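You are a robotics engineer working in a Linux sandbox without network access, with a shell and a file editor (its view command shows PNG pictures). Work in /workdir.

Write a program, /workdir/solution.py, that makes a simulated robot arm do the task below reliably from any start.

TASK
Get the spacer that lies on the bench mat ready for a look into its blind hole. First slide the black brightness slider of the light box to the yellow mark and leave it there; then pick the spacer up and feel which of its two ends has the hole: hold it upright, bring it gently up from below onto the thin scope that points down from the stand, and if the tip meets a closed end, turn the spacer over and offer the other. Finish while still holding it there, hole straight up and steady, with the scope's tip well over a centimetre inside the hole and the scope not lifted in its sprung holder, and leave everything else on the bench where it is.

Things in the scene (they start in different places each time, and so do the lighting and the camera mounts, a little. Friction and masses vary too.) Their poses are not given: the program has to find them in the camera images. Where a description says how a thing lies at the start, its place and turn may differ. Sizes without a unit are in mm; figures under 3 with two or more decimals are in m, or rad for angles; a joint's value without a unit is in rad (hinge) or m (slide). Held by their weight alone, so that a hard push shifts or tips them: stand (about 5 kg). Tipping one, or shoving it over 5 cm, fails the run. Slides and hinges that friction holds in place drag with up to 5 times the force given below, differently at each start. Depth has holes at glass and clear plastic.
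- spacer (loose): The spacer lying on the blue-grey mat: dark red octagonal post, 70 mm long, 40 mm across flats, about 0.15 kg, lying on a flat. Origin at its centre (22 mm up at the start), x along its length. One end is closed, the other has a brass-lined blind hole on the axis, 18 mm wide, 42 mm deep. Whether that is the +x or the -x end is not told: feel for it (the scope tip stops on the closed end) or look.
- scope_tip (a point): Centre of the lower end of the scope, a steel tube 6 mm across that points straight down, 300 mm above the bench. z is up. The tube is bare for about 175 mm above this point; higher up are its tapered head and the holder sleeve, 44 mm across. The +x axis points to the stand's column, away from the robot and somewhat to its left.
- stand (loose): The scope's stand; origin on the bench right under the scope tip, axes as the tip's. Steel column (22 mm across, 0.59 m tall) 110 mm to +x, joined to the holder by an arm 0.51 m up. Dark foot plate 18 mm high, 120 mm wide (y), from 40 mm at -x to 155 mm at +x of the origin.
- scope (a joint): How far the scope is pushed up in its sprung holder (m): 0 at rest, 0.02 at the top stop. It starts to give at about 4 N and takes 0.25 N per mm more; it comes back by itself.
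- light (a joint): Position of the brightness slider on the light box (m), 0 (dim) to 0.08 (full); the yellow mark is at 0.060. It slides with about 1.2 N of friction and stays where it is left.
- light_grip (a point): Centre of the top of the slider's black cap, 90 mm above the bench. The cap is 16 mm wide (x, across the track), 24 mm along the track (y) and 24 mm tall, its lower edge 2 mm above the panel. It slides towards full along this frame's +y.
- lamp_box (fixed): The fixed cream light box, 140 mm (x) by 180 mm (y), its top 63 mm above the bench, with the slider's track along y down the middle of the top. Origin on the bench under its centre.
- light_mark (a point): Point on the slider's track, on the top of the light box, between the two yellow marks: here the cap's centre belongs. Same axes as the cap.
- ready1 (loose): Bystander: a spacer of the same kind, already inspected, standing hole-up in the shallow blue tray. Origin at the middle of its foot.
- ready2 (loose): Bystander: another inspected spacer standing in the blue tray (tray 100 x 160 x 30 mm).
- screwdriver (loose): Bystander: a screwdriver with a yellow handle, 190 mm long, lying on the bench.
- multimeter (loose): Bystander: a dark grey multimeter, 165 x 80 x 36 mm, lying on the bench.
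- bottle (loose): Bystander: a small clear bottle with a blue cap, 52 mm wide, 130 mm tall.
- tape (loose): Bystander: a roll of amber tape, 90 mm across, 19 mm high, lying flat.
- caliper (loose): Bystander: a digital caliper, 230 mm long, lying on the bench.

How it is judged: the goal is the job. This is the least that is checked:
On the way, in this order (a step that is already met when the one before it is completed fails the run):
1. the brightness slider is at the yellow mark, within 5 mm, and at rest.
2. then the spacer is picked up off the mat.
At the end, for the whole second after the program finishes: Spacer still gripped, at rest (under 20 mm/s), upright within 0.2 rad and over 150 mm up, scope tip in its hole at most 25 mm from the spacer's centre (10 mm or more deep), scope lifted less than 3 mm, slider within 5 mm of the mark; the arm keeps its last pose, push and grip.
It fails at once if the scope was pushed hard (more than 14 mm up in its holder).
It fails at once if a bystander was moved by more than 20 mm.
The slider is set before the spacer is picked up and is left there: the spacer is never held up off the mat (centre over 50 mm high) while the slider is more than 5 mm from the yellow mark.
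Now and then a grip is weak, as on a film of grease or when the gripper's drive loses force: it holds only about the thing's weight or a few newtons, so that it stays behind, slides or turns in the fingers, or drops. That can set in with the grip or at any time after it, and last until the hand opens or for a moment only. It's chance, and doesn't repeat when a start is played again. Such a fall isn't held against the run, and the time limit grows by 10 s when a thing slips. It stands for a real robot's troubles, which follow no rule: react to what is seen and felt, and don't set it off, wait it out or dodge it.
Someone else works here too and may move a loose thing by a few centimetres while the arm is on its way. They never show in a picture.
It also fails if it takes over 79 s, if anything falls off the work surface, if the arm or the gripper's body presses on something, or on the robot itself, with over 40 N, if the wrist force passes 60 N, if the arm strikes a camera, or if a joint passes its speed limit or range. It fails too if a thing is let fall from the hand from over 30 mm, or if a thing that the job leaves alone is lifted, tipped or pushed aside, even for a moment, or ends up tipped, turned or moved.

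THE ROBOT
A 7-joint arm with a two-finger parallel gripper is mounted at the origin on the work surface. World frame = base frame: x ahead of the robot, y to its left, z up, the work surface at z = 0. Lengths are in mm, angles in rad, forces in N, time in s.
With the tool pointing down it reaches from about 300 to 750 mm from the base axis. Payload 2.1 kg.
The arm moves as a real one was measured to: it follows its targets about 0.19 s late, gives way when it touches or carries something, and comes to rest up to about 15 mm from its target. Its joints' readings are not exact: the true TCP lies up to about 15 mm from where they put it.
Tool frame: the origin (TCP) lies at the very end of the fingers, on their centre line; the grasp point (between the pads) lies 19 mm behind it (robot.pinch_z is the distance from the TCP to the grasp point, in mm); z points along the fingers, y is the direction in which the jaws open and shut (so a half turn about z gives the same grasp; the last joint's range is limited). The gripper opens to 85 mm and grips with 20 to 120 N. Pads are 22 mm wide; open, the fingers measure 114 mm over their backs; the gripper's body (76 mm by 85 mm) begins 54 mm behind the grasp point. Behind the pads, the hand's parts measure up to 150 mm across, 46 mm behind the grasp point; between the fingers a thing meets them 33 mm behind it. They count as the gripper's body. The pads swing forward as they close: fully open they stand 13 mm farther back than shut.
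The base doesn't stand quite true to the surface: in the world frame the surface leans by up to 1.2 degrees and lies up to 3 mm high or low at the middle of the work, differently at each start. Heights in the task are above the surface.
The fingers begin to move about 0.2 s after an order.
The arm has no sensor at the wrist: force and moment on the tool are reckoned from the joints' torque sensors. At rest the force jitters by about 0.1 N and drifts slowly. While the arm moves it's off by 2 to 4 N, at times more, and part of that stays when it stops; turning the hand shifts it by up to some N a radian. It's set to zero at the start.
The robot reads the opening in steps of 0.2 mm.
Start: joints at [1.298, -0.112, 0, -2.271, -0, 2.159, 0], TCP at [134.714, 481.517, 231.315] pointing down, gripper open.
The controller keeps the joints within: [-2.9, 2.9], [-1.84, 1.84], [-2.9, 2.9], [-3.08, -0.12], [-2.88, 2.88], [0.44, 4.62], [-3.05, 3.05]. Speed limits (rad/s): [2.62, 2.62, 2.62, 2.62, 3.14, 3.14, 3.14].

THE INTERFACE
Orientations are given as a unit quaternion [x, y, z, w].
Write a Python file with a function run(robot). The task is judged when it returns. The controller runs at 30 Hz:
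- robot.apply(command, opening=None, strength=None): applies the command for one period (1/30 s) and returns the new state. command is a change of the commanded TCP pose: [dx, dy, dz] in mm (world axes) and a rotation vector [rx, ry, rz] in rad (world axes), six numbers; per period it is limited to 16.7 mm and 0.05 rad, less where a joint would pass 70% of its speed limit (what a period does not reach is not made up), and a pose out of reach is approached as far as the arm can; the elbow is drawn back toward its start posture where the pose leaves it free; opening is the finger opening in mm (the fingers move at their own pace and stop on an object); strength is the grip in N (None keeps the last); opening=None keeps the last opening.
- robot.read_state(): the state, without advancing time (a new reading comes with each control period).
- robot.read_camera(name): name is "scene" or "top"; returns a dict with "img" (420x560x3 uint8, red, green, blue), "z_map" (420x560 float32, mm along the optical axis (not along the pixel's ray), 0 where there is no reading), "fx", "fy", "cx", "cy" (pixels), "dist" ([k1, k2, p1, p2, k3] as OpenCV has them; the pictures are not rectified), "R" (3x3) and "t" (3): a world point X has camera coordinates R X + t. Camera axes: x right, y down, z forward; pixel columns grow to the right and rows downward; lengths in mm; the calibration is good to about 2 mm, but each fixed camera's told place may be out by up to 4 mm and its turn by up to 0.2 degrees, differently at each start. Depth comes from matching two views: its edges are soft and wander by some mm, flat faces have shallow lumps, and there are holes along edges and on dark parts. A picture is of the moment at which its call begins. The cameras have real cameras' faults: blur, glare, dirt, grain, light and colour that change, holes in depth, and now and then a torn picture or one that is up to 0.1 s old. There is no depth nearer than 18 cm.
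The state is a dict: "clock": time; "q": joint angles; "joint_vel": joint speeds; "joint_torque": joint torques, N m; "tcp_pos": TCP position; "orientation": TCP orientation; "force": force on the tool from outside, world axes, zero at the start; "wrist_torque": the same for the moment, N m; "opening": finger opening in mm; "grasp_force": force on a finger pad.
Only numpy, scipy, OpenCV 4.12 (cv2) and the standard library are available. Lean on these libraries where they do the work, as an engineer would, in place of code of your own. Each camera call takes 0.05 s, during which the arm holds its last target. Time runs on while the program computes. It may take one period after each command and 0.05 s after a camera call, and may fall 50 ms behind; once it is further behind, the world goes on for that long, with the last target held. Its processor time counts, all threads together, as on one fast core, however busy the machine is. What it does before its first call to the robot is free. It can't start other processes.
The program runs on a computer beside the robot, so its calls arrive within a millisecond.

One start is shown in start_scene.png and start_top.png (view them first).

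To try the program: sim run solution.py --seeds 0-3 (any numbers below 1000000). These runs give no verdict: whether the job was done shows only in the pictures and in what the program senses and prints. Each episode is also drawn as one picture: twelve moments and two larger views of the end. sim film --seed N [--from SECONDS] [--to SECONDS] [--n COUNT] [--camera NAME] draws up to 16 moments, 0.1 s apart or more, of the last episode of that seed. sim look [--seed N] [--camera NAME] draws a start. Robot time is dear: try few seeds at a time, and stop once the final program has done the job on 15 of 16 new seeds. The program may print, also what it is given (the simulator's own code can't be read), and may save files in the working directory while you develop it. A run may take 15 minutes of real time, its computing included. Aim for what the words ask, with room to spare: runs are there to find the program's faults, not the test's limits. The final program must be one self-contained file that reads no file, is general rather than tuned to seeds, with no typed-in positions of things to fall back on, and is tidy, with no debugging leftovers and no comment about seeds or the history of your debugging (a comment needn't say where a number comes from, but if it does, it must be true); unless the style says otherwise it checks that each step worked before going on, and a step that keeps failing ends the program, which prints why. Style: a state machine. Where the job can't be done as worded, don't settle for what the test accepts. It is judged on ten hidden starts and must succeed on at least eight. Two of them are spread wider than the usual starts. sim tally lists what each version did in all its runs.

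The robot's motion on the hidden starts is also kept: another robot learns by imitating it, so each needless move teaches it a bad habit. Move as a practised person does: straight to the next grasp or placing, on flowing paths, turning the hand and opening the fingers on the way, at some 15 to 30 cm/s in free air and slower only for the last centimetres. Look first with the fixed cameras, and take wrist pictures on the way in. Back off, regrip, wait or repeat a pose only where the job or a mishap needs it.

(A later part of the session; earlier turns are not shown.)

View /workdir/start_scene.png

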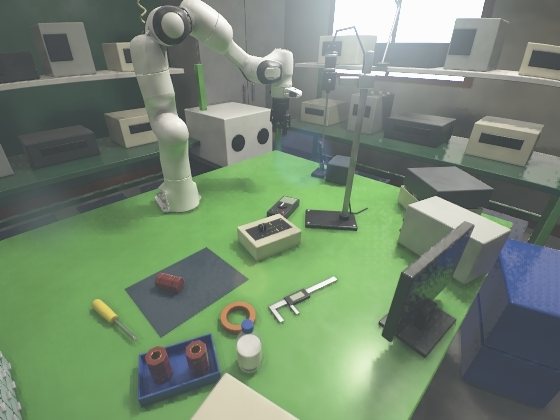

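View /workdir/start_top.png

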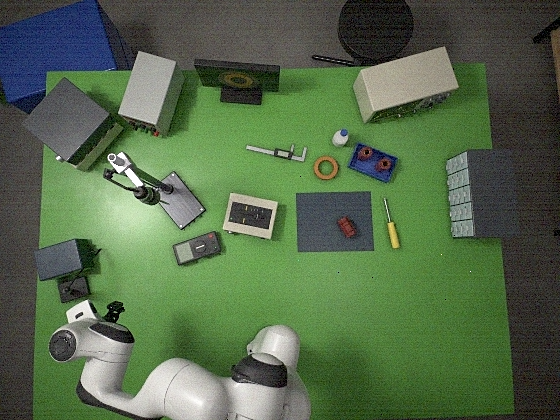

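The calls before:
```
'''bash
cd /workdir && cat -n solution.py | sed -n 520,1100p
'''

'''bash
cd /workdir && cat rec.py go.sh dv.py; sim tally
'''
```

```text
   520	
   521	    def fit_turned(angle):
   522	        guess = expected.child(R=turn(Y * angle))
   523	        score = sum(red_match(view, guess, screens, places) for view in views)
   524	        starts = {score.argmax(), np.argmax(score - abs(grid[:, 2]))}  # the best, and the best that has not slid
   525	        return max((fit_spacer(views, Pose(guess.R, places[k]), (6, 6, 6, 0.01, 0.02, 0.02), (4, 2, 1.5), screens)
   526	                    for k in starts), key=lambda fit: fit[1])
   527	
   528	    def turn_seen(spacer):  # only the side view tells it well
   529	        spacer, share = fit_spacer([scene], spacer, (3, 3, 3, 0.01, 0.2, 0.01), (3, 2, 1.5), screens)
   530	        axis = expected.R.T @ spacer.R[:, 2]
   531	        return np.arctan(axis[0] / axis[2]), share
   532	
   533	    straight, share = fit_turned(0.0)
   534	    angle, side_share = turn_seen(straight)
   535	    if abs(angle) < ALLOWED_TURN and share > 0.6 and side_share > 0.7:
   536	        return straight
   537	    turns = [turn_seen(fit_turned(a)[0]) for a in (-1.2, -0.8, -0.4, 0.4, 0.8, 1.2, np.pi / 2)]
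   538	    angle = max(turns + [(angle, side_share + 0.05)], key=lambda found: found[1])[0]
   539	    return best_fit([fit_turned(angle)], 0.5)
   540	
   541	
   542	def hole_sign(view, spacer, screens=()):
   543	    """+1 or -1 if the view shows that the hole is at that end of the model's z, else 0.
   544	
   545	    Looked into, the hole is darker than the face round it. Seen aslant, its brass is yellower than
   546	    the spacer's side.
   547	    """
   548	    eye = unit(spacer.local(view.eye))
   549	    if abs(eye[2]) < 0.2:
   550	        return 0
   551	    end, head_on = np.sign(eye[2]), abs(eye[2]) > 0.85
   552	    ring = np.array([towards(a) for a in np.arange(12) * np.pi / 6])
   553	    middle = np.r_[3 * ring, 6 * ring] + Z * end * SPACER_HALF
   554	    if head_on:
   555	        body = np.r_[15 * ring, 17 * ring] + Z * end * SPACER_HALF
   556	    else:
   557	        body = np.concatenate([20 * ring[ring @ unit(eye * (1, 1, 0)) > 0.4] + Z * z for z in range(-28, 29, 8)])
   558	    colours = []
   559	    for points in (spacer.outer(middle), spacer.outer(body)):
   560	        points = points[~screened(view, points, screens)]
   561	        if len(points) < 8:
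   562	            return 0
   563	        colours.append(view.colours(view.project(points)).mean(0))
   564	    r, g, b = np.transpose(colours)
   565	    if head_on:
   566	        return end if r[0] < 0.7 * r[1] else -end if r[0] > 0.85 * r[1] else 0
   567	    hue = np.arctan2(g - b, r - g)
   568	    return end if hue[0] > hue[1] + 0.18 else -end if hue[0] < hue[1] + 0.08 else 0
   569	
   570	
   571	# ================================================================ the arm
   572	# A posture of the hand is six numbers: the TCP's place, the horizontal rotation vector that tips the
   573	# fingers away from straight down, and the heading that the tool's x has before that tipping.
   574	PERIOD = 1 / 30
   575	DOWN = np.diag([1.0, -1.0, -1.0])
   576	PROFILE = np.cumsum(windows.tukey(400, 0.75))
   577	Stroke = namedtuple("Stroke", "start duration change bow")
   578	
   579	
   580	def posture(place, heading, tip=0.0, tip_heading=0.0):
   581	    return np.r_[place, tip * np.sin(tip_heading), -tip * np.cos(tip_heading), heading]
   582	
   583	
   584	def pose_of(posture):
   585	    return Pose(turn([*posture[3:5], 0]) @ turn(Z * posture[5]) @ DOWN, posture[:3])
   586	
   587	
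   588	def shifted(posture, by):
   589	    return posture + np.r_[by, 0, 0, 0]
   590	
   591	
   592	def progress(u):
   593	    """The share of a stroke's way that is done after the share u of its time."""
   594	    return np.interp(u * (len(PROFILE) - 1), np.arange(len(PROFILE)), PROFILE / PROFILE[-1])
   595	
   596	
   597	def along_stroke(change, bow, s):
   598	    return change * s + np.r_[bow, 0, 0, 0] * 4 * s * (1 - s)
   599	
   600	
   601	class Dropped(Exception):
   602	    """The fingers have shut on nothing while they should hold the spacer."""
   603	
   604	
   605	class Arm:
   606	    """Plays overlapping strokes, and trims the command against the joints' friction and sag."""
   607	
   608	    LAG = 0.066  # each of three first-order stages that stand for the arm's delay
   609	    FRICTION = np.array([3.3, 1.0, 3.3])  # mm of lead: away from the base, round it, upward
   610	    # The position loop; each is for the three shifts, then the three turns.
   611	    GAIN, DRIFT_GAIN = np.repeat([[0.3, 0.0], [2.3, 1.8]], 3, axis=1)
   612	    DEAD, MOST = np.repeat([[0.3, 0.004], [20.0, 0.08]], 3, axis=1)
   613	    SPEED, TURN_RATE = 195.0, 0.88  # means over a stroke
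   614	
   615	    def __init__(self, robot, bench):
   616	        self.robot, self.bench = robot, bench
   617	        self.state = robot.read_state()
   618	        self.offset = np.zeros(3)  # where the TCP is among the things, less where the joints put it
   619	        self.command = start = self.read_pose()
   620	        self.base = posture(start.p, heading_of(start.R[:, 0]))
   621	        self.lagged = np.tile(self.base, (4, 1))  # the reference, then its delayed stages
   622	        self.trim, self.error = np.zeros((2, 6))
   623	        self.drift = np.r_[0, 0, 0, rotvec_of(start.R @ pose_of(self.base).R.T)]
   624	        self.servo, self.dragging, self.loaded = True, False, False
   625	        self.strokes, self.time = [], 0.0
   626	        self.opening = self.strength = None
   627	        self.forces = deque([np.zeros(3)], maxlen=8)
   628	        self.openings = deque([self.state["opening"]], maxlen=4)
   629	        self.speed = 0.0
   630	
   631	    def read_pose(self):
   632	        s = self.robot.read_state()
   633	        return self.bench.relative(Pose(Rotation.from_quat(s["orientation"]).as_matrix(), s["tcp_pos"]))
   634	
   635	    @property
   636	    def pose(self):
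   637	        R, p = self.read_pose()
   638	        return Pose(R, p + self.offset)
   639	
   640	    @property
   641	    def goal(self):
   642	        """The posture in which the strokes under way will end."""
   643	        return shifted(self.base + sum(s.change for s in self.strokes), self.offset)
   644	
   645	    @property
   646	    def time_left(self):
   647	        return max((s.start + s.duration - self.time for s in self.strokes), default=0.0)
   648	
   649	    def reference(self):
   650	        return self.base + sum(along_stroke(s.change, s.bow, progress((self.time - s.start) / s.duration))
   651	                               for s in self.strokes)
   652	
   653	    def duration(self, change, bow=(0, 0, 0)):
   654	        length = np.hypot(np.linalg.norm(change[:3]), 2.3 * np.linalg.norm(bow))
   655	        return max(0.25 + length / self.SPEED, np.linalg.norm(change[3:]) / self.TURN_RATE)
   656	
   657	    def move(self, goal, duration=None, delay=0.0, bow=(0, 0, 0)):
   658	        """Add a stroke from the present goal to a new one, bowed sideways in the middle."""
   659	        change = goal - self.goal
   660	        self.strokes.append(Stroke(self.time + delay, duration or self.duration(change, bow), change, bow))
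   661	
   662	    def move_by(self, change, duration=None, delay=0.0):
   663	        self.move(shifted(self.goal, change), duration, delay)
   664	
   665	    def halt(self):
   666	        """Drop the strokes under way and stay where the command has got to."""
   667	        self.base, self.strokes = self.reference(), []
   668	
   669	    def give_way(self):
   670	        """Drop the strokes under way and take the place where the hand is as its goal."""
   671	        self.halt()
   672	        self.base[:3] = self.read_pose().p
   673	        self.lagged[:, :3] = self.base[:3]
   674	        self.error[:3] = 0
   675	
   676	    def grip(self, opening, strength=None):
   677	        self.opening, self.strength = opening, strength
   678	
   679	    def step(self):
   680	        self.time += PERIOD
   681	        for done in [s for s in self.strokes if self.time >= s.start + s.duration]:
   682	            self.base = self.base + done.change
   683	        self.strokes = [s for s in self.strokes if self.time < s.start + s.duration]
   684	        reference = self.reference()
   685	        R, p = pose_of(reference)
   686	        if self.servo:
   687	            self.trim = self.drift + self.GAIN * self.error
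   688	        polar = turn(Z * heading_of(p))
   689	        lead = polar @ (self.FRICTION * np.tanh((p - self.lagged[1, :3]) @ polar / self.LAG / 10))
   690	        shift = p + lead + self.trim[:3] - self.command.p
   691	        spin = rotvec_of(turn(self.trim[3:]) @ R @ self.command.R.T)
   692	        shift *= 16.0 / max(np.linalg.norm(shift), 16.0)
   693	        spin *= 0.049 / max(np.linalg.norm(spin), 0.049)
   694	        self.command = Pose(turn(spin) @ self.command.R, self.command.p + shift)
   695	        before = self.state
   696	        self.state = self.robot.apply(np.r_[self.bench.R @ shift, self.bench.R @ spin], self.opening, self.strength)
   697	        self.forces.append(np.asarray(self.state["force"]))
   698	        self.openings.append(self.state["opening"])
   699	
   700	        elapsed = max(self.state["clock"] - before["clock"], PERIOD)
   701	        self.speed = np.linalg.norm(np.subtract(self.state["tcp_pos"], before["tcp_pos"])) / elapsed
   702	        self.let_pass(elapsed - PERIOD)  # spent on looking, with the last target held
   703	        self.lagged[0] = reference
   704	        self.let_pass(PERIOD)
   705	        due, now = pose_of(self.lagged[-1]), self.read_pose()
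   706	        self.error = np.r_[due.p - now.p, rotvec_of(due.R @ now.R.T)]
   707	        if self.servo:
   708	            rate = (self.lagged[-2] - self.lagged[-1]) / self.LAG
   709	            calm = 1 / (1 + (np.linalg.norm(rate[:3]) / 35) ** 2 + (np.linalg.norm(rate[3:]) / 0.2) ** 2)
   710	            gain = self.DRIFT_GAIN * (1.0 if self.dragging else calm)
   711	            felt = self.error - np.clip(self.error, -self.DEAD, self.DEAD)
   712	            self.drift = np.clip(self.drift + gain * PERIOD * felt, -self.MOST, self.MOST)
   713	        if self.loaded and self.state["opening"] < SPACER_WIDTH - 8:
   714	            self.loaded = False
   715	            raise Dropped
   716	
   717	    def let_pass(self, time):
   718	        for _ in range(round(min(time, 1.0) / PERIOD * 2)):
   719	            self.lagged[1:] += (self.lagged[:-1] - self.lagged[1:]) * PERIOD / 2 / self.LAG
   720	
   721	    def play(self, until=0.0, stop=lambda: False):
   722	        """Run until the strokes have that long left. False if stop() cut them short."""
   723	        while self.time_left > until + 1e-6:
   724	            self.step()
   725	            if stop():
   726	                return False
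   727	        return True
   728	
   729	    def wait(self, done, patience):
   730	        """Run until done(), for at most that long."""
   731	        for _ in range(round(patience / PERIOD)):
   732	            if done():
   733	                return True
   734	            self.step()
   735	        return done()
   736	
   737	    def miss(self):
   738	        """What the hand still has to go to its goal."""
   739	        return self.goal[:3] - self.pose.p
   740	
   741	    def settle(self, patience=0.8):
   742	        self.wait(lambda: not self.strokes and self.speed < 10, self.time_left + patience)
   743	
   744	    def fingers_still(self):
   745	        return np.ptp(self.openings) < 0.45
   746	
   747	    def force(self, readings=2):
   748	        return np.mean(list(self.forces)[-readings:], 0)
   749	
   750	    def feel(self, direction, threshold):
   751	        """A test for a force against the direction of travel, beyond what is read now."""
   752	        free = self.force(6)
   753	        return lambda: (free - self.force()) @ direction > threshold
   754	
   755	
   756	def clearance(stand, posture, shifts=np.zeros(3)):
   757	    """Gap between the stand and balls that stand for the hand and wrist, for each shift of the posture."""
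   758	    hand = pose_of(posture)
   759	    wrist = hand.outer(-280 * Z) + shifts
   760	    out = unit(wrist * (1, 1, 0))
   761	    left = np.cross(Z, out)
   762	    centres = np.array([hand.outer(-20 * Z) + shifts, hand.outer(-75 * Z) + shifts,
   763	                        hand.outer((40, 40, -175)) + shifts, hand.outer(-185 * Z) + shifts, wrist,
   764	                        hand.outer(-340 * Z) + shifts, wrist - 88 * out + 70 * left,
   765	                        wrist - 200 * out + 55 * left + 90 * Z])
   766	    radii = np.array([45, 65, 45, 50, 55, 50, 60, 65])
   767	    gaps = []
   768	    for x, low, thickness in ((0, TIP_HEIGHT, 3), (0, 475, 22), (COLUMN_X, 0, 25)):
   769	        off = centres - stand.outer(X * x)
   770	        off[..., 2] -= np.clip(off[..., 2], low, 650)
   771	        gaps.append(np.min(np.linalg.norm(off, axis=-1).T - radii, -1) - thickness)
   772	    return np.min(gaps, 0)
   773	
   774	
   775	def bow_past(stand, start, goal):
   776	    """The sideways bow of the shortest stroke that keeps clear of the stand and of the arm's own base."""
   777	    steps = np.arange(-240, 81, 40) * min(np.linalg.norm((goal - start)[:2]) / 300, 1)
   778	    bows = np.array([(x, y, 0) for x in steps for y in steps])
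   779	    s = np.linspace(0.05, 0.95, 13)
   780	    postures = start + (goal - start) * s[:, None]
   781	    aside = 4 * (s * (1 - s))[:, None, None] * bows
   782	    path = postures[:, None, :3] + aside
   783	    gaps = np.array([clearance(stand, *step) for step in zip(postures, aside)])
   784	    cost = (np.linalg.norm(np.diff(path, axis=0), axis=2).sum(0) + 0.1 * np.linalg.norm(bows, axis=1)
   785	            + 10 * np.maximum(55 - gaps, 0).sum(0)
   786	            + 10 * np.maximum(300 - np.hypot(path[..., 0], path[..., 1]).min(0), 0))
   787	    return bows[cost.argmin()]
   788	
   789	
   790	def first_clear(stand, postures, gap):
   791	    """The first of the postures that keeps this gap to the stand, or else the one with the widest."""
   792	    return postures[np.argmax([min(clearance(stand, p), gap) for p in postures])]
   793	
   794	
   795	def leans(place, heading):
   796	    """Downward postures, leant ever more about the jaws' axis."""
   797	    return [posture(place, heading, tip / 10, heading) for tip in sorted(range(-7, 8), key=abs)]
   798	
   799	
   800	def turns_of(heading, place):
   801	    """The headings, half turns apart, that joint 7 can give a downward hand at this place."""
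   802	    return [h for h in heading + np.pi * np.arange(-3, 4) if abs(h - heading_of(place)) < 2.6]
   803	
   804	
   805	# ================================================================ the job
   806	class Failure(Exception):
   807	    """A step keeps failing."""
   808	
   809	
   810	class Job:
   811	    """The state machine: each state is a method that returns the next state."""
< truncated lines 293-303 >
... = Counter()
   823	        self.bench, self.shifts = WORLD, {"top": (0, 0), "scene": (0, 0)}
   824	        self.box = self.stand = self.spacer = None
   825	        self.home = None  # where the spacer lay on the mat
   826	        self.others = []  # places of the spacers in the tray
   827	        self.hand_offset = None  # Arm.offset of a downward hand
   828	        self.cap, self.cap_evidence = None, []  # the cap's place on the track
   829	        self.hole = np.zeros(3)  # from the loose spacer's centre towards its hole, if that was seen
   830	        self.up = 1  # the end of the tool's x that is offered
   831	        self.in_hand = None  # the spacer in the tool frame
   832	        self.top_end = 0  # as seen from above: +1 the hole, -1 closed, 0 not sure
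   833	        self.at_tip = None  # the TCP's place when the middle of the spacer's top is at the tip
   834	
   835	    def run(self):
   836	        state = self.survey
   837	        try:
   838	            while state:
   839	                print(f"{self.robot.read_state()['clock']:5.1f} s  {state.__name__}")
   840	                try:
   841	                    state = state()
   842	                except Dropped:
   843	                    self.retry("the spacer slipped out of the fingers")
   844	                    state = self.back_off
   845	        except Failure as failure:
   846	            print("stopped:", failure)
   847	
   848	    def retry(self, why, most=3):
   849	        self.tries[why] += 1
   850	        if self.tries[why] > most:
   851	            raise Failure(f"{why}, {self.tries[why]} times")
   852	        print("         " + why)
   853	        return self.tries[why]
   854	
   855	    # ------------------------------------------------------------ looking
   856	    def look(self, name):
   857	        return View([self.robot.read_camera(name)], self.bench, self.shifts[name])
   858	
   859	    def screens(self):
   860	        """The hand's solids, which hide what lies behind them."""
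   861	        hand = self.arm.read_pose()
   862	        return [(solid, hand) for solid in hand_solids(self.arm.state["opening"])]
   863	
   864	    def note_cap(self, view):
   865	        evidence = cap_evidence(view, self.box)
   866	        if evidence is not None:
   867	            self.cap_evidence.append(evidence)
   868	            self.cap = cap_place(sum(self.cap_evidence))
   869	
   870	    def note_hole(self, scene, screens=()):
   871	        sign = hole_sign(scene, self.spacer, screens) or np.sign(self.hole @ self.spacer.R[:, 2])
   872	        self.hole = sign * self.spacer.R[:, 2]
   873	
   874	    def follow_spacer(self, scene):
   875	        """Look again for the loose spacer. Returns how far it has moved, or None if it isn't seen."""
   876	        screens, last = self.screens(), self.spacer
   877	        fits = [fit_loose_spacer([scene], last, screens)]
   878	        if fits[0][1] < 0.75:
   879	            fits += loose_spacers([scene], screens, self.others)
   880	        spacer = best_fit(fits, 0.55)
   881	        if spacer is None:
   882	            return None
   883	        self.spacer = spacer
   884	        self.note_hole(scene, screens)
   885	        return np.linalg.norm(spacer.p - last.p) + SPACER_HALF * np.linalg.norm(np.cross(spacer.R[:, 2], last.R[:, 2]))
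   886	
   887	    def sight_tip(self):
   888	        """Measure the held spacer against the stand. Returns the way from its top to the tip, or None."""
   889	        top = self.look("top")
   890	        hand, screens = self.arm.pose, self.screens()
   891	        scene = self.look("scene")
   892	        stand = refit_stand(top, scene, self.stand, screens)
   893	        if stand is None:
   894	            top.shift, scene.shift = np.array([self.shifts["top"], self.shifts["scene"]], float)
   895	            stand = find_stand(top, scene)
   896	        if stand is None:
   897	            return None
   898	        self.stand = stand
   899	        screens += [(solid, stand) for solid in STAND[1:]]
   900	        spacer = find_held_spacer(top, scene, hand.child(-self.GRIP_DEPTH * Z, LYING), screens)
   901	        if spacer is None:
   902	            return None
   903	        upward = np.sign(spacer.R[2, 2])
   904	        way = stand.outer(TIP_HEIGHT * Z) - spacer.outer(upward * SPACER_HALF * Z)
   905	        self.in_hand, self.at_tip = hand.relative(spacer), hand.p + way
   906	        self.top_end = hole_sign(top, spacer, screens) * upward
   907	        return way
   908	
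   909	    def turn_in_hand(self):
   910	        axis = self.in_hand.R[:, 2]
   911	        return np.arctan2(axis[2] * np.copysign(1, axis[0]), abs(axis[0]))
   912	
   913	    def badly_held(self):
   914	        return abs(self.turn_in_hand()) > ALLOWED_TURN or abs(self.in_hand.p[0]) > 22
   915	
   916	    # ------------------------------------------------------------ planning
   917	    def offering(self, up):
   918	        """The level posture, with that end of the tool's x up, that holds the spacer under the tip."""
   919	        tip = self.stand.outer(TIP_HEIGHT * Z)
   920	        aslant = np.interp(np.hypot(*tip[:2]), (390, 570), (1.2, 0.62))  # keeps the wrist off the base
   921	        heading = heading_of(tip) + aslant
   922	        place = tip - (self.STANDOFF + SPACER_HALF) * Z + towards(heading) * self.GRIP_DEPTH
   923	        return posture(place, heading - np.pi * (up < 0), np.pi / 2, heading)
   924	
   925	    def plan_grasp(self):
   926	        """The grasp on the loose spacer and the posture above it.
   927	
   928	        Also picks the end to offer first: the hole's if that was seen, else the one that takes less turning.
   929	        """
   930	        centre, axis = self.spacer.p, self.spacer.R[:, 2]
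   931	        if stands(self.spacer):
   932	            options = [posture(centre + 15 * Z, h - np.pi * (h > heading_of(centre) + 1.4), 0.8, h)
   933	                       for h in heading_of(centre) + np.array([1.2, 0.9, 1.5, 0.6, 1.8, 0.3, 0.0, -0.4, -0.8])]
   934	        else:
   935	            ways = [(heading, up) for heading in turns_of(heading_of(axis), centre) for up in (1, -1)
   936	                    if up * towards(heading) @ self.hole >= 0]
   937	            now = self.arm.goal[5]
   938	            heading, self.up = min(ways, key=lambda w: abs(w[0] - now) + 0.9 * abs(self.offering(w[1])[5] - w[0]))
   939	            options = leans(centre, heading)
   940	            options += [p + posture(np.zeros(3), 0, side, heading + np.pi / 2)
   941	                        for side in (0.2, -0.2) for p in options]
   942	        grasp = first_clear(self.stand, options, 35)
   943	        along = pose_of(grasp).R[:, 2]
   944	        grasp = shifted(grasp, along * self.GRIP_DEPTH * along[2] ** 2)
   945	        return grasp, shifted(grasp, -along * self.HOVER)
   946	
   947	    def travel(self, goal, rise=30):
   948	        """Start an arched stroke that keeps clear of the stand."""
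   949	        start = self.arm.goal
   950	        rise *= min(np.linalg.norm((goal - start)[:2]) / 200, 1)
   951	        self.arm.move(goal, bow=bow_past(self.stand, start, goal) + rise * Z)
   952	
   953	    def lower_from_tip(self):
   954	        self.arm.give_way()
   955	        self.arm.move_by(Z * min(self.offering(self.up)[2] - self.arm.goal[2], 0), 0.8)
   956	
   957	    def leave_scope(self):
   958	        """If the hand is at the scope, start it down and back from there."""
   959	        arm = self.arm
   960	        if arm.goal[2] > 180 and np.linalg.norm((arm.goal[:3] - self.stand.p)[:2]) < 100:
   961	            self.lower_from_tip()
   962	            arm.play(until=0.25)
   963	            arm.move_by(-110 * arm.pose.R[:, 2] * (1, 1, 0))
   964	
   965	    # ------------------------------------------------------------ the slider
   966	    def survey(self):
   967	        frames = [[self.robot.read_camera(name) for _ in range(3)] for name in ("top", "scene")]
   968	        self.bench = find_bench([View(f[:1], WORLD, (0, 0)) for f in frames])
   969	        top, scene = views = [View(f, self.bench, (0, 0)) for f in frames]
   970	        self.box = find_box(top, scene)
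   971	        self.shifts = {"top": top.shift.copy(), "scene": scene.shift.copy()}
   972	        self.cap, self.cap_evidence = None, []
   973	        if self.box is not None:
   974	            self.note_cap(top)
   975	            self.note_cap(scene)
   976	        spacers = loose_spacers(views)
   977	        self.spacer = best_fit([(pose, share) for pose, share in spacers if pose.p[2] < LYING_HEIGHT + 7], 0.6)
   978	        if self.spacer is not None:
   979	            self.note_hole(scene)
   980	        self.stand = find_stand(top, scene)
   981	        for name, found in (("light box", self.box), ("slider's cap", self.cap),
   982	                            ("spacer", self.spacer), ("stand", self.stand)):
   983	            if found is None:
   984	                self.retry(f"the {name} was not found")
   985	                return self.survey
   986	        self.home = self.spacer.p
   987	        self.others = [pose.p for pose, _ in spacers if LYING_HEIGHT + 7 <= pose.p[2]]
   988	        self.hand_offset = turn(Z * heading_of(self.box.p)) @ self.SAG
   989	        self.arm = Arm(self.robot, self.bench)
   990	        return self.reach_slider
   991	
   992	    def reach_slider(self):
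   993	        """Come down astride the cap until the fingers just touch the panel, which tells their height."""
   994	        arm = self.arm
   995	        arm.offset = self.hand_offset
   996	        opening = 85.0 if self.tries["a finger landed on the cap"] else self.SLIDER_OPENING
   997	        along = (0, 13, -13, 0)[self.tries["the fingers missed the cap"]]
   998	        place = self.box.outer((0, self.cap + along, PANEL_TOP))
   999	        heading = min(turns_of(heading_of(self.box.R[:, 1]), place),
  1000	                      key=lambda h: towards(h) @ (self.stand.p - place))  # the wrist's handle away from the stand
  1001	        touch = first_clear(self.stand, leans(self.box.outer((0, MARK_Y, PANEL_TOP)), heading), 60)
  1002	        touch[:3] = place + Z * (11 * np.linalg.norm(touch[3:5]) - pads_back(opening))
  1003	        arm.grip(opening, 40)
  1004	        self.travel(shifted(touch, 55 * Z))
  1005	        arm.play(until=0.5)
  1006	        arm.move(shifted(touch, 16 * Z), 0.9)
  1007	        arm.move(shifted(touch, -22 * Z), 2.0, delay=0.45)
  1008	        arm.play(until=1.9)
  1009	        touched = not arm.play(stop=arm.feel(-Z, 4.0))
  1010	        arm.give_way()
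  1011	        above = arm.pose.p[2] - touch[2]
  1012	        if touched and above < 16:
  1013	            self.hand_offset[2] -= above
  1014	            arm.move_by((9 + pads_back(opening)) * Z, 0.5)
  1015	            return self.grip_cap
  1016	        if touched:
  1017	            self.retry("a finger landed on the cap", 2)
  1018	        else:
  1019	            self.retry("the fingers did not reach the panel", 2)
  1020	            self.hand_offset[2] -= above
  1021	        return self.lift_from_slider
  1022	
  1023	    def grip_cap(self):
  1024	        arm = self.arm
  1025	        arm.play(until=0.25)
  1026	        arm.grip(0, 40)
  1027	        arm.play()
  1028	        arm.wait(lambda: arm.state["opening"] < 2 * CAP_HALF_X + 20, 0.8)
  1029	        arm.servo = False  # let the cap centre the hand
  1030	        arm.wait(lambda: arm.state["opening"] < 2 * CAP_HALF_X + 3, 1.0)
  1031	        start = arm.pose.p
  1032	        arm.wait(arm.fingers_still, 0.6)
  1033	        arm.give_way()
  1034	        arm.servo = True
  1035	        if abs(arm.state["opening"] - 2 * CAP_HALF_X) > 5:
  1036	            self.retry("the fingers missed the cap")
  1037	            return self.lift_from_slider
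  1038	        self.cap += (arm.pose.p - start) @ self.box.R[:, 1]
  1039	        self.hand_offset -= self.box.R[:, 0] * self.box.local(arm.pose.p)[0]
  1040	        return self.slide
  1041	
  1042	    def slide(self):
  1043	        arm, way = self.arm, MARK_Y - self.cap
  1044	        ahead = self.box.R[:, 1] * np.sign(way)
  1045	        unloaded, arm.dragging = arm.drift.copy(), True
  1046	        arm.move_by(ahead * (abs(way) + 1.5), 0.45 + abs(way) / 55)
  1047	        arm.wait(lambda: arm.miss() @ ahead < 1.7 or arm.state["opening"] < CAP_HALF_X, arm.time_left + 2.0)
  1048	        arrived = arm.miss() @ ahead < 3 and arm.state["opening"] > CAP_HALF_X
  1049	        arm.drift, arm.dragging = unloaded, False
  1050	        arm.give_way()
  1051	        if not arrived:
  1052	            self.retry("the cap did not come along")
  1053	            return self.lift_from_slider
  1054	        self.let_go_of_cap()
  1055	        arm.play(until=0.35)
  1056	        return self.reach_spacer
  1057	
  1058	    def let_go_of_cap(self):
  1059	        arm = self.arm
  1060	        arm.grip(max(arm.state["opening"], self.SLIDER_OPENING))
  1061	        arm.wait(lambda: arm.state["opening"] > 2 * CAP_HALF_X + 4, 1.0)
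  1062	        arm.move_by(55 * Z, 0.7)
  1063	        self.cap, self.cap_evidence = None, []
  1064	
  1065	    def lift_from_slider(self):
  1066	        """After a mishap at the slider: see where the cap is now."""
  1067	        self.let_go_of_cap()
  1068	        self.arm.settle()
  1069	        for _ in range(2):
  1070	            self.note_cap(self.look("scene"))
  1071	        return self.search if self.cap is None else self.reach_slider if self.slider_off() else self.reach_spacer
  1072	
  1073	    def slider_off(self, margin=0.0):
  1074	        return self.cap is not None and abs(self.cap - MARK_Y) > self.SLIDER_TOLERANCE + margin
  1075	
  1076	    # ------------------------------------------------------------ the spacer
  1077	    def reach_spacer(self):
  1078	        """Head for the spacer, checking on the way where it and the slider are."""
  1079	        arm = self.arm
  1080	        arm.offset = self.hand_offset
  1081	        self.travel(self.plan_grasp()[1], rise=25)
  1082	        arm.play(until=max(arm.time_left - 0.55, 0.75))
  1083	        arm.grip(85)
  1084	        self.note_cap(self.look("scene"))
  1085	        if not self.slider_off(margin=4.0):
  1086	            arm.play(until=0.75)
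  1087	            self.note_cap(self.look("top"))
  1088	            arm.play(until=0.5)
  1089	            scene = self.look("scene")
  1090	            self.note_cap(scene)
  1091	            self.follow_spacer(scene)
  1092	        if self.cap is None:
  1093	            self.retry("the slider could not be seen")
  1094	            return self.search
  1095	        if self.slider_off():
  1096	            self.retry("the slider is not at the mark")
  1097	            arm.halt()
  1098	            return self.reach_slider
  1099	        return self.descend
  1100
```

```text


# ---- recorder (development only)
import pickle as _pk, time as _tm
class _Rec:
    def __init__(s, r): s.r=r; s.pinch_z=r.pinch_z; s.log=[]; s.pics=[]; s.job=None
    def read_state(s): return s.r.read_state()
    def apply(s,c,opening=None,strength=None):
        st=s.r.apply(c,opening,strength); a=s.job.arm
        s.log.append((st,np.array(c),opening,a.error.copy(),a.trim.copy())); return st
    def read_camera(s,n):
        st=s.r.read_state(); f=s.r.read_camera(n); s.pics.append((n,st,f)); return f
_st=Job.sight_tip
def _sight(self):
    w=_st(self)
    if w is not None: print('      way',w.round(1),'in hand',self.in_hand.p.round(1),'turn %.2f'%self.turn_in_hand(),'top',self.top_end,'off',self.hand_offset.round(1))
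    return w
Job.sight_tip=_sight
def run(robot):
    r=_Rec(robot); j=Job(r); r.job=j
    try: j.run()
    finally:
        key='%d'%abs(round(r.pics[0][2]['t'][0]*100+r.pics[0][2]['t'][1]*1000))
        print('rec',key)
        _pk.dump(dict(log=r.log,pics=r.pics,bench=tuple(j.bench),shifts=j.shifts,box=j.box and tuple(j.box),stand=j.stand and tuple(j.stand)),open('/workdir/data/r%s.pkl'%key,'wb'))
cd /workdir; cat solution.py rec.py > dev.py; sim run dev.py --seeds $1 | tee data/out.txt
python3 - <<'P'
import re,os
for m in re.finditer(r'seed (\d+): ran.*?rec (\d+)',open('data/out.txt').read(),re.S):
    os.replace(f'data/r{m[2]}.pkl',f'data/s{m[1]}.pkl')
P
import pickle,time,numpy as np,cv2
np.set_printoptions(precision=2,suppress=True,linewidth=200)
def overlay(S,view,solids,pose,size,k=4,screens=(),centre=None):
    pts,_=S.outline_in(view,solids,pose,screens,5); uv=view.project(pose.outer(pts))
    im=cv2.resize((255*(view.img/255)**.7).astype(np.uint8)[:,:,::-1],None,fx=k,fy=k,interpolation=cv2.INTER_CUBIC)
    uv=(uv+.5)*k-.5
    for p in uv: cv2.circle(im,tuple(np.round(p*8).astype(int)),6,(255,0,255),-1,cv2.LINE_AA,3)
    c=(uv.min(0)+uv.max(0))/2 if centre is None else (view.project(centre)[0]+.5)*k
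    return cv2.getRectSubPix(im,size,tuple(map(float,np.round(c))))
def sheet(ims,n,name):
    ims=list(ims)
    while len(ims)%n: ims.append(ims[0]*0)
    cv2.imwrite('pics/'+name+'.png',np.vstack([np.hstack(ims[i:i+n]) for i in range(0,len(ims),n)]))
import solution as S
from scipy.spatial.transform import Rotation as Rot
class Run:
    def __init__(s,seed):
        s.__dict__.update(pickle.load(open(f'data/s{seed}.pkl','rb'))); s.bench=S.Pose(*s.bench); s.box=S.Pose(*s.box); s.stand=S.Pose(*s.stand)
    def view(s,i): n,st,f=s.pics[i]; return S.View([f],s.bench,s.shifts[n])
    def hand(s,st): return s.bench.relative(S.Pose(Rot.from_quat(st['orientation']).as_matrix(),st['tcp_pos']))
    def trace(s,t0,t1,k=2):
        for st,c,op,e,tr in s.log[::k]:
            if t0<=st['clock']<=t1: print('%.2f'%st['clock'],s.hand(st).p.round(1),'e',e[:3].round(1),(e[3:]*57).round(1),'tr',tr[:3].round(1),'F',st['force'].round(1),round(st['opening'],1),round(st['grasp_force']))
def crop(view,centre,size,k):
    im=cv2.resize((255*(view.img/255)**.7).astype(np.uint8)[:,:,::-1],None,fx=k,fy=k,interpolation=cv2.INTER_CUBIC)
    return cv2.getRectSubPix(im,size,tuple(map(float,np.round((view.project(centre)[0]+.5)*k))))
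version 1, cap.py: 8 runs, on seeds 0-7; peak wrist force 0 N, highest fall 0 mm, largest shift of a thing to be left alone 0 mm
version 2, exp1.py: 1 runs, on seeds 0; peak wrist force 2 N, highest fall 0 mm, largest shift of a thing to be left alone 0 mm
version 3, dev.py: 2 runs, on seeds 0-1; peak wrist force 22 N, highest fall 0 mm, largest shift of a thing to be left alone 0 mm
version 4, dev.py: 1 runs, on seeds 1; peak wrist force 43 N, highest fall 0 mm, largest shift of a thing to be left alone 0 mm
version 5, dev.py: 1 runs, on seeds 1; peak wrist force 7 N, highest fall 0 mm, largest shift of a thing to be left alone 0 mm
version 6, dev.py: 4 runs, on seeds 1-4; peak wrist force 22 N, highest fall 0 mm, largest shift of a thing to be left alone 0 mm
version 7, dev.py: 4 runs, on seeds 1,4-6; peak wrist force 14 N, highest fall 0 mm, largest shift of a thing to be left alone 0 mm
The program as it stands hasn't run.
```

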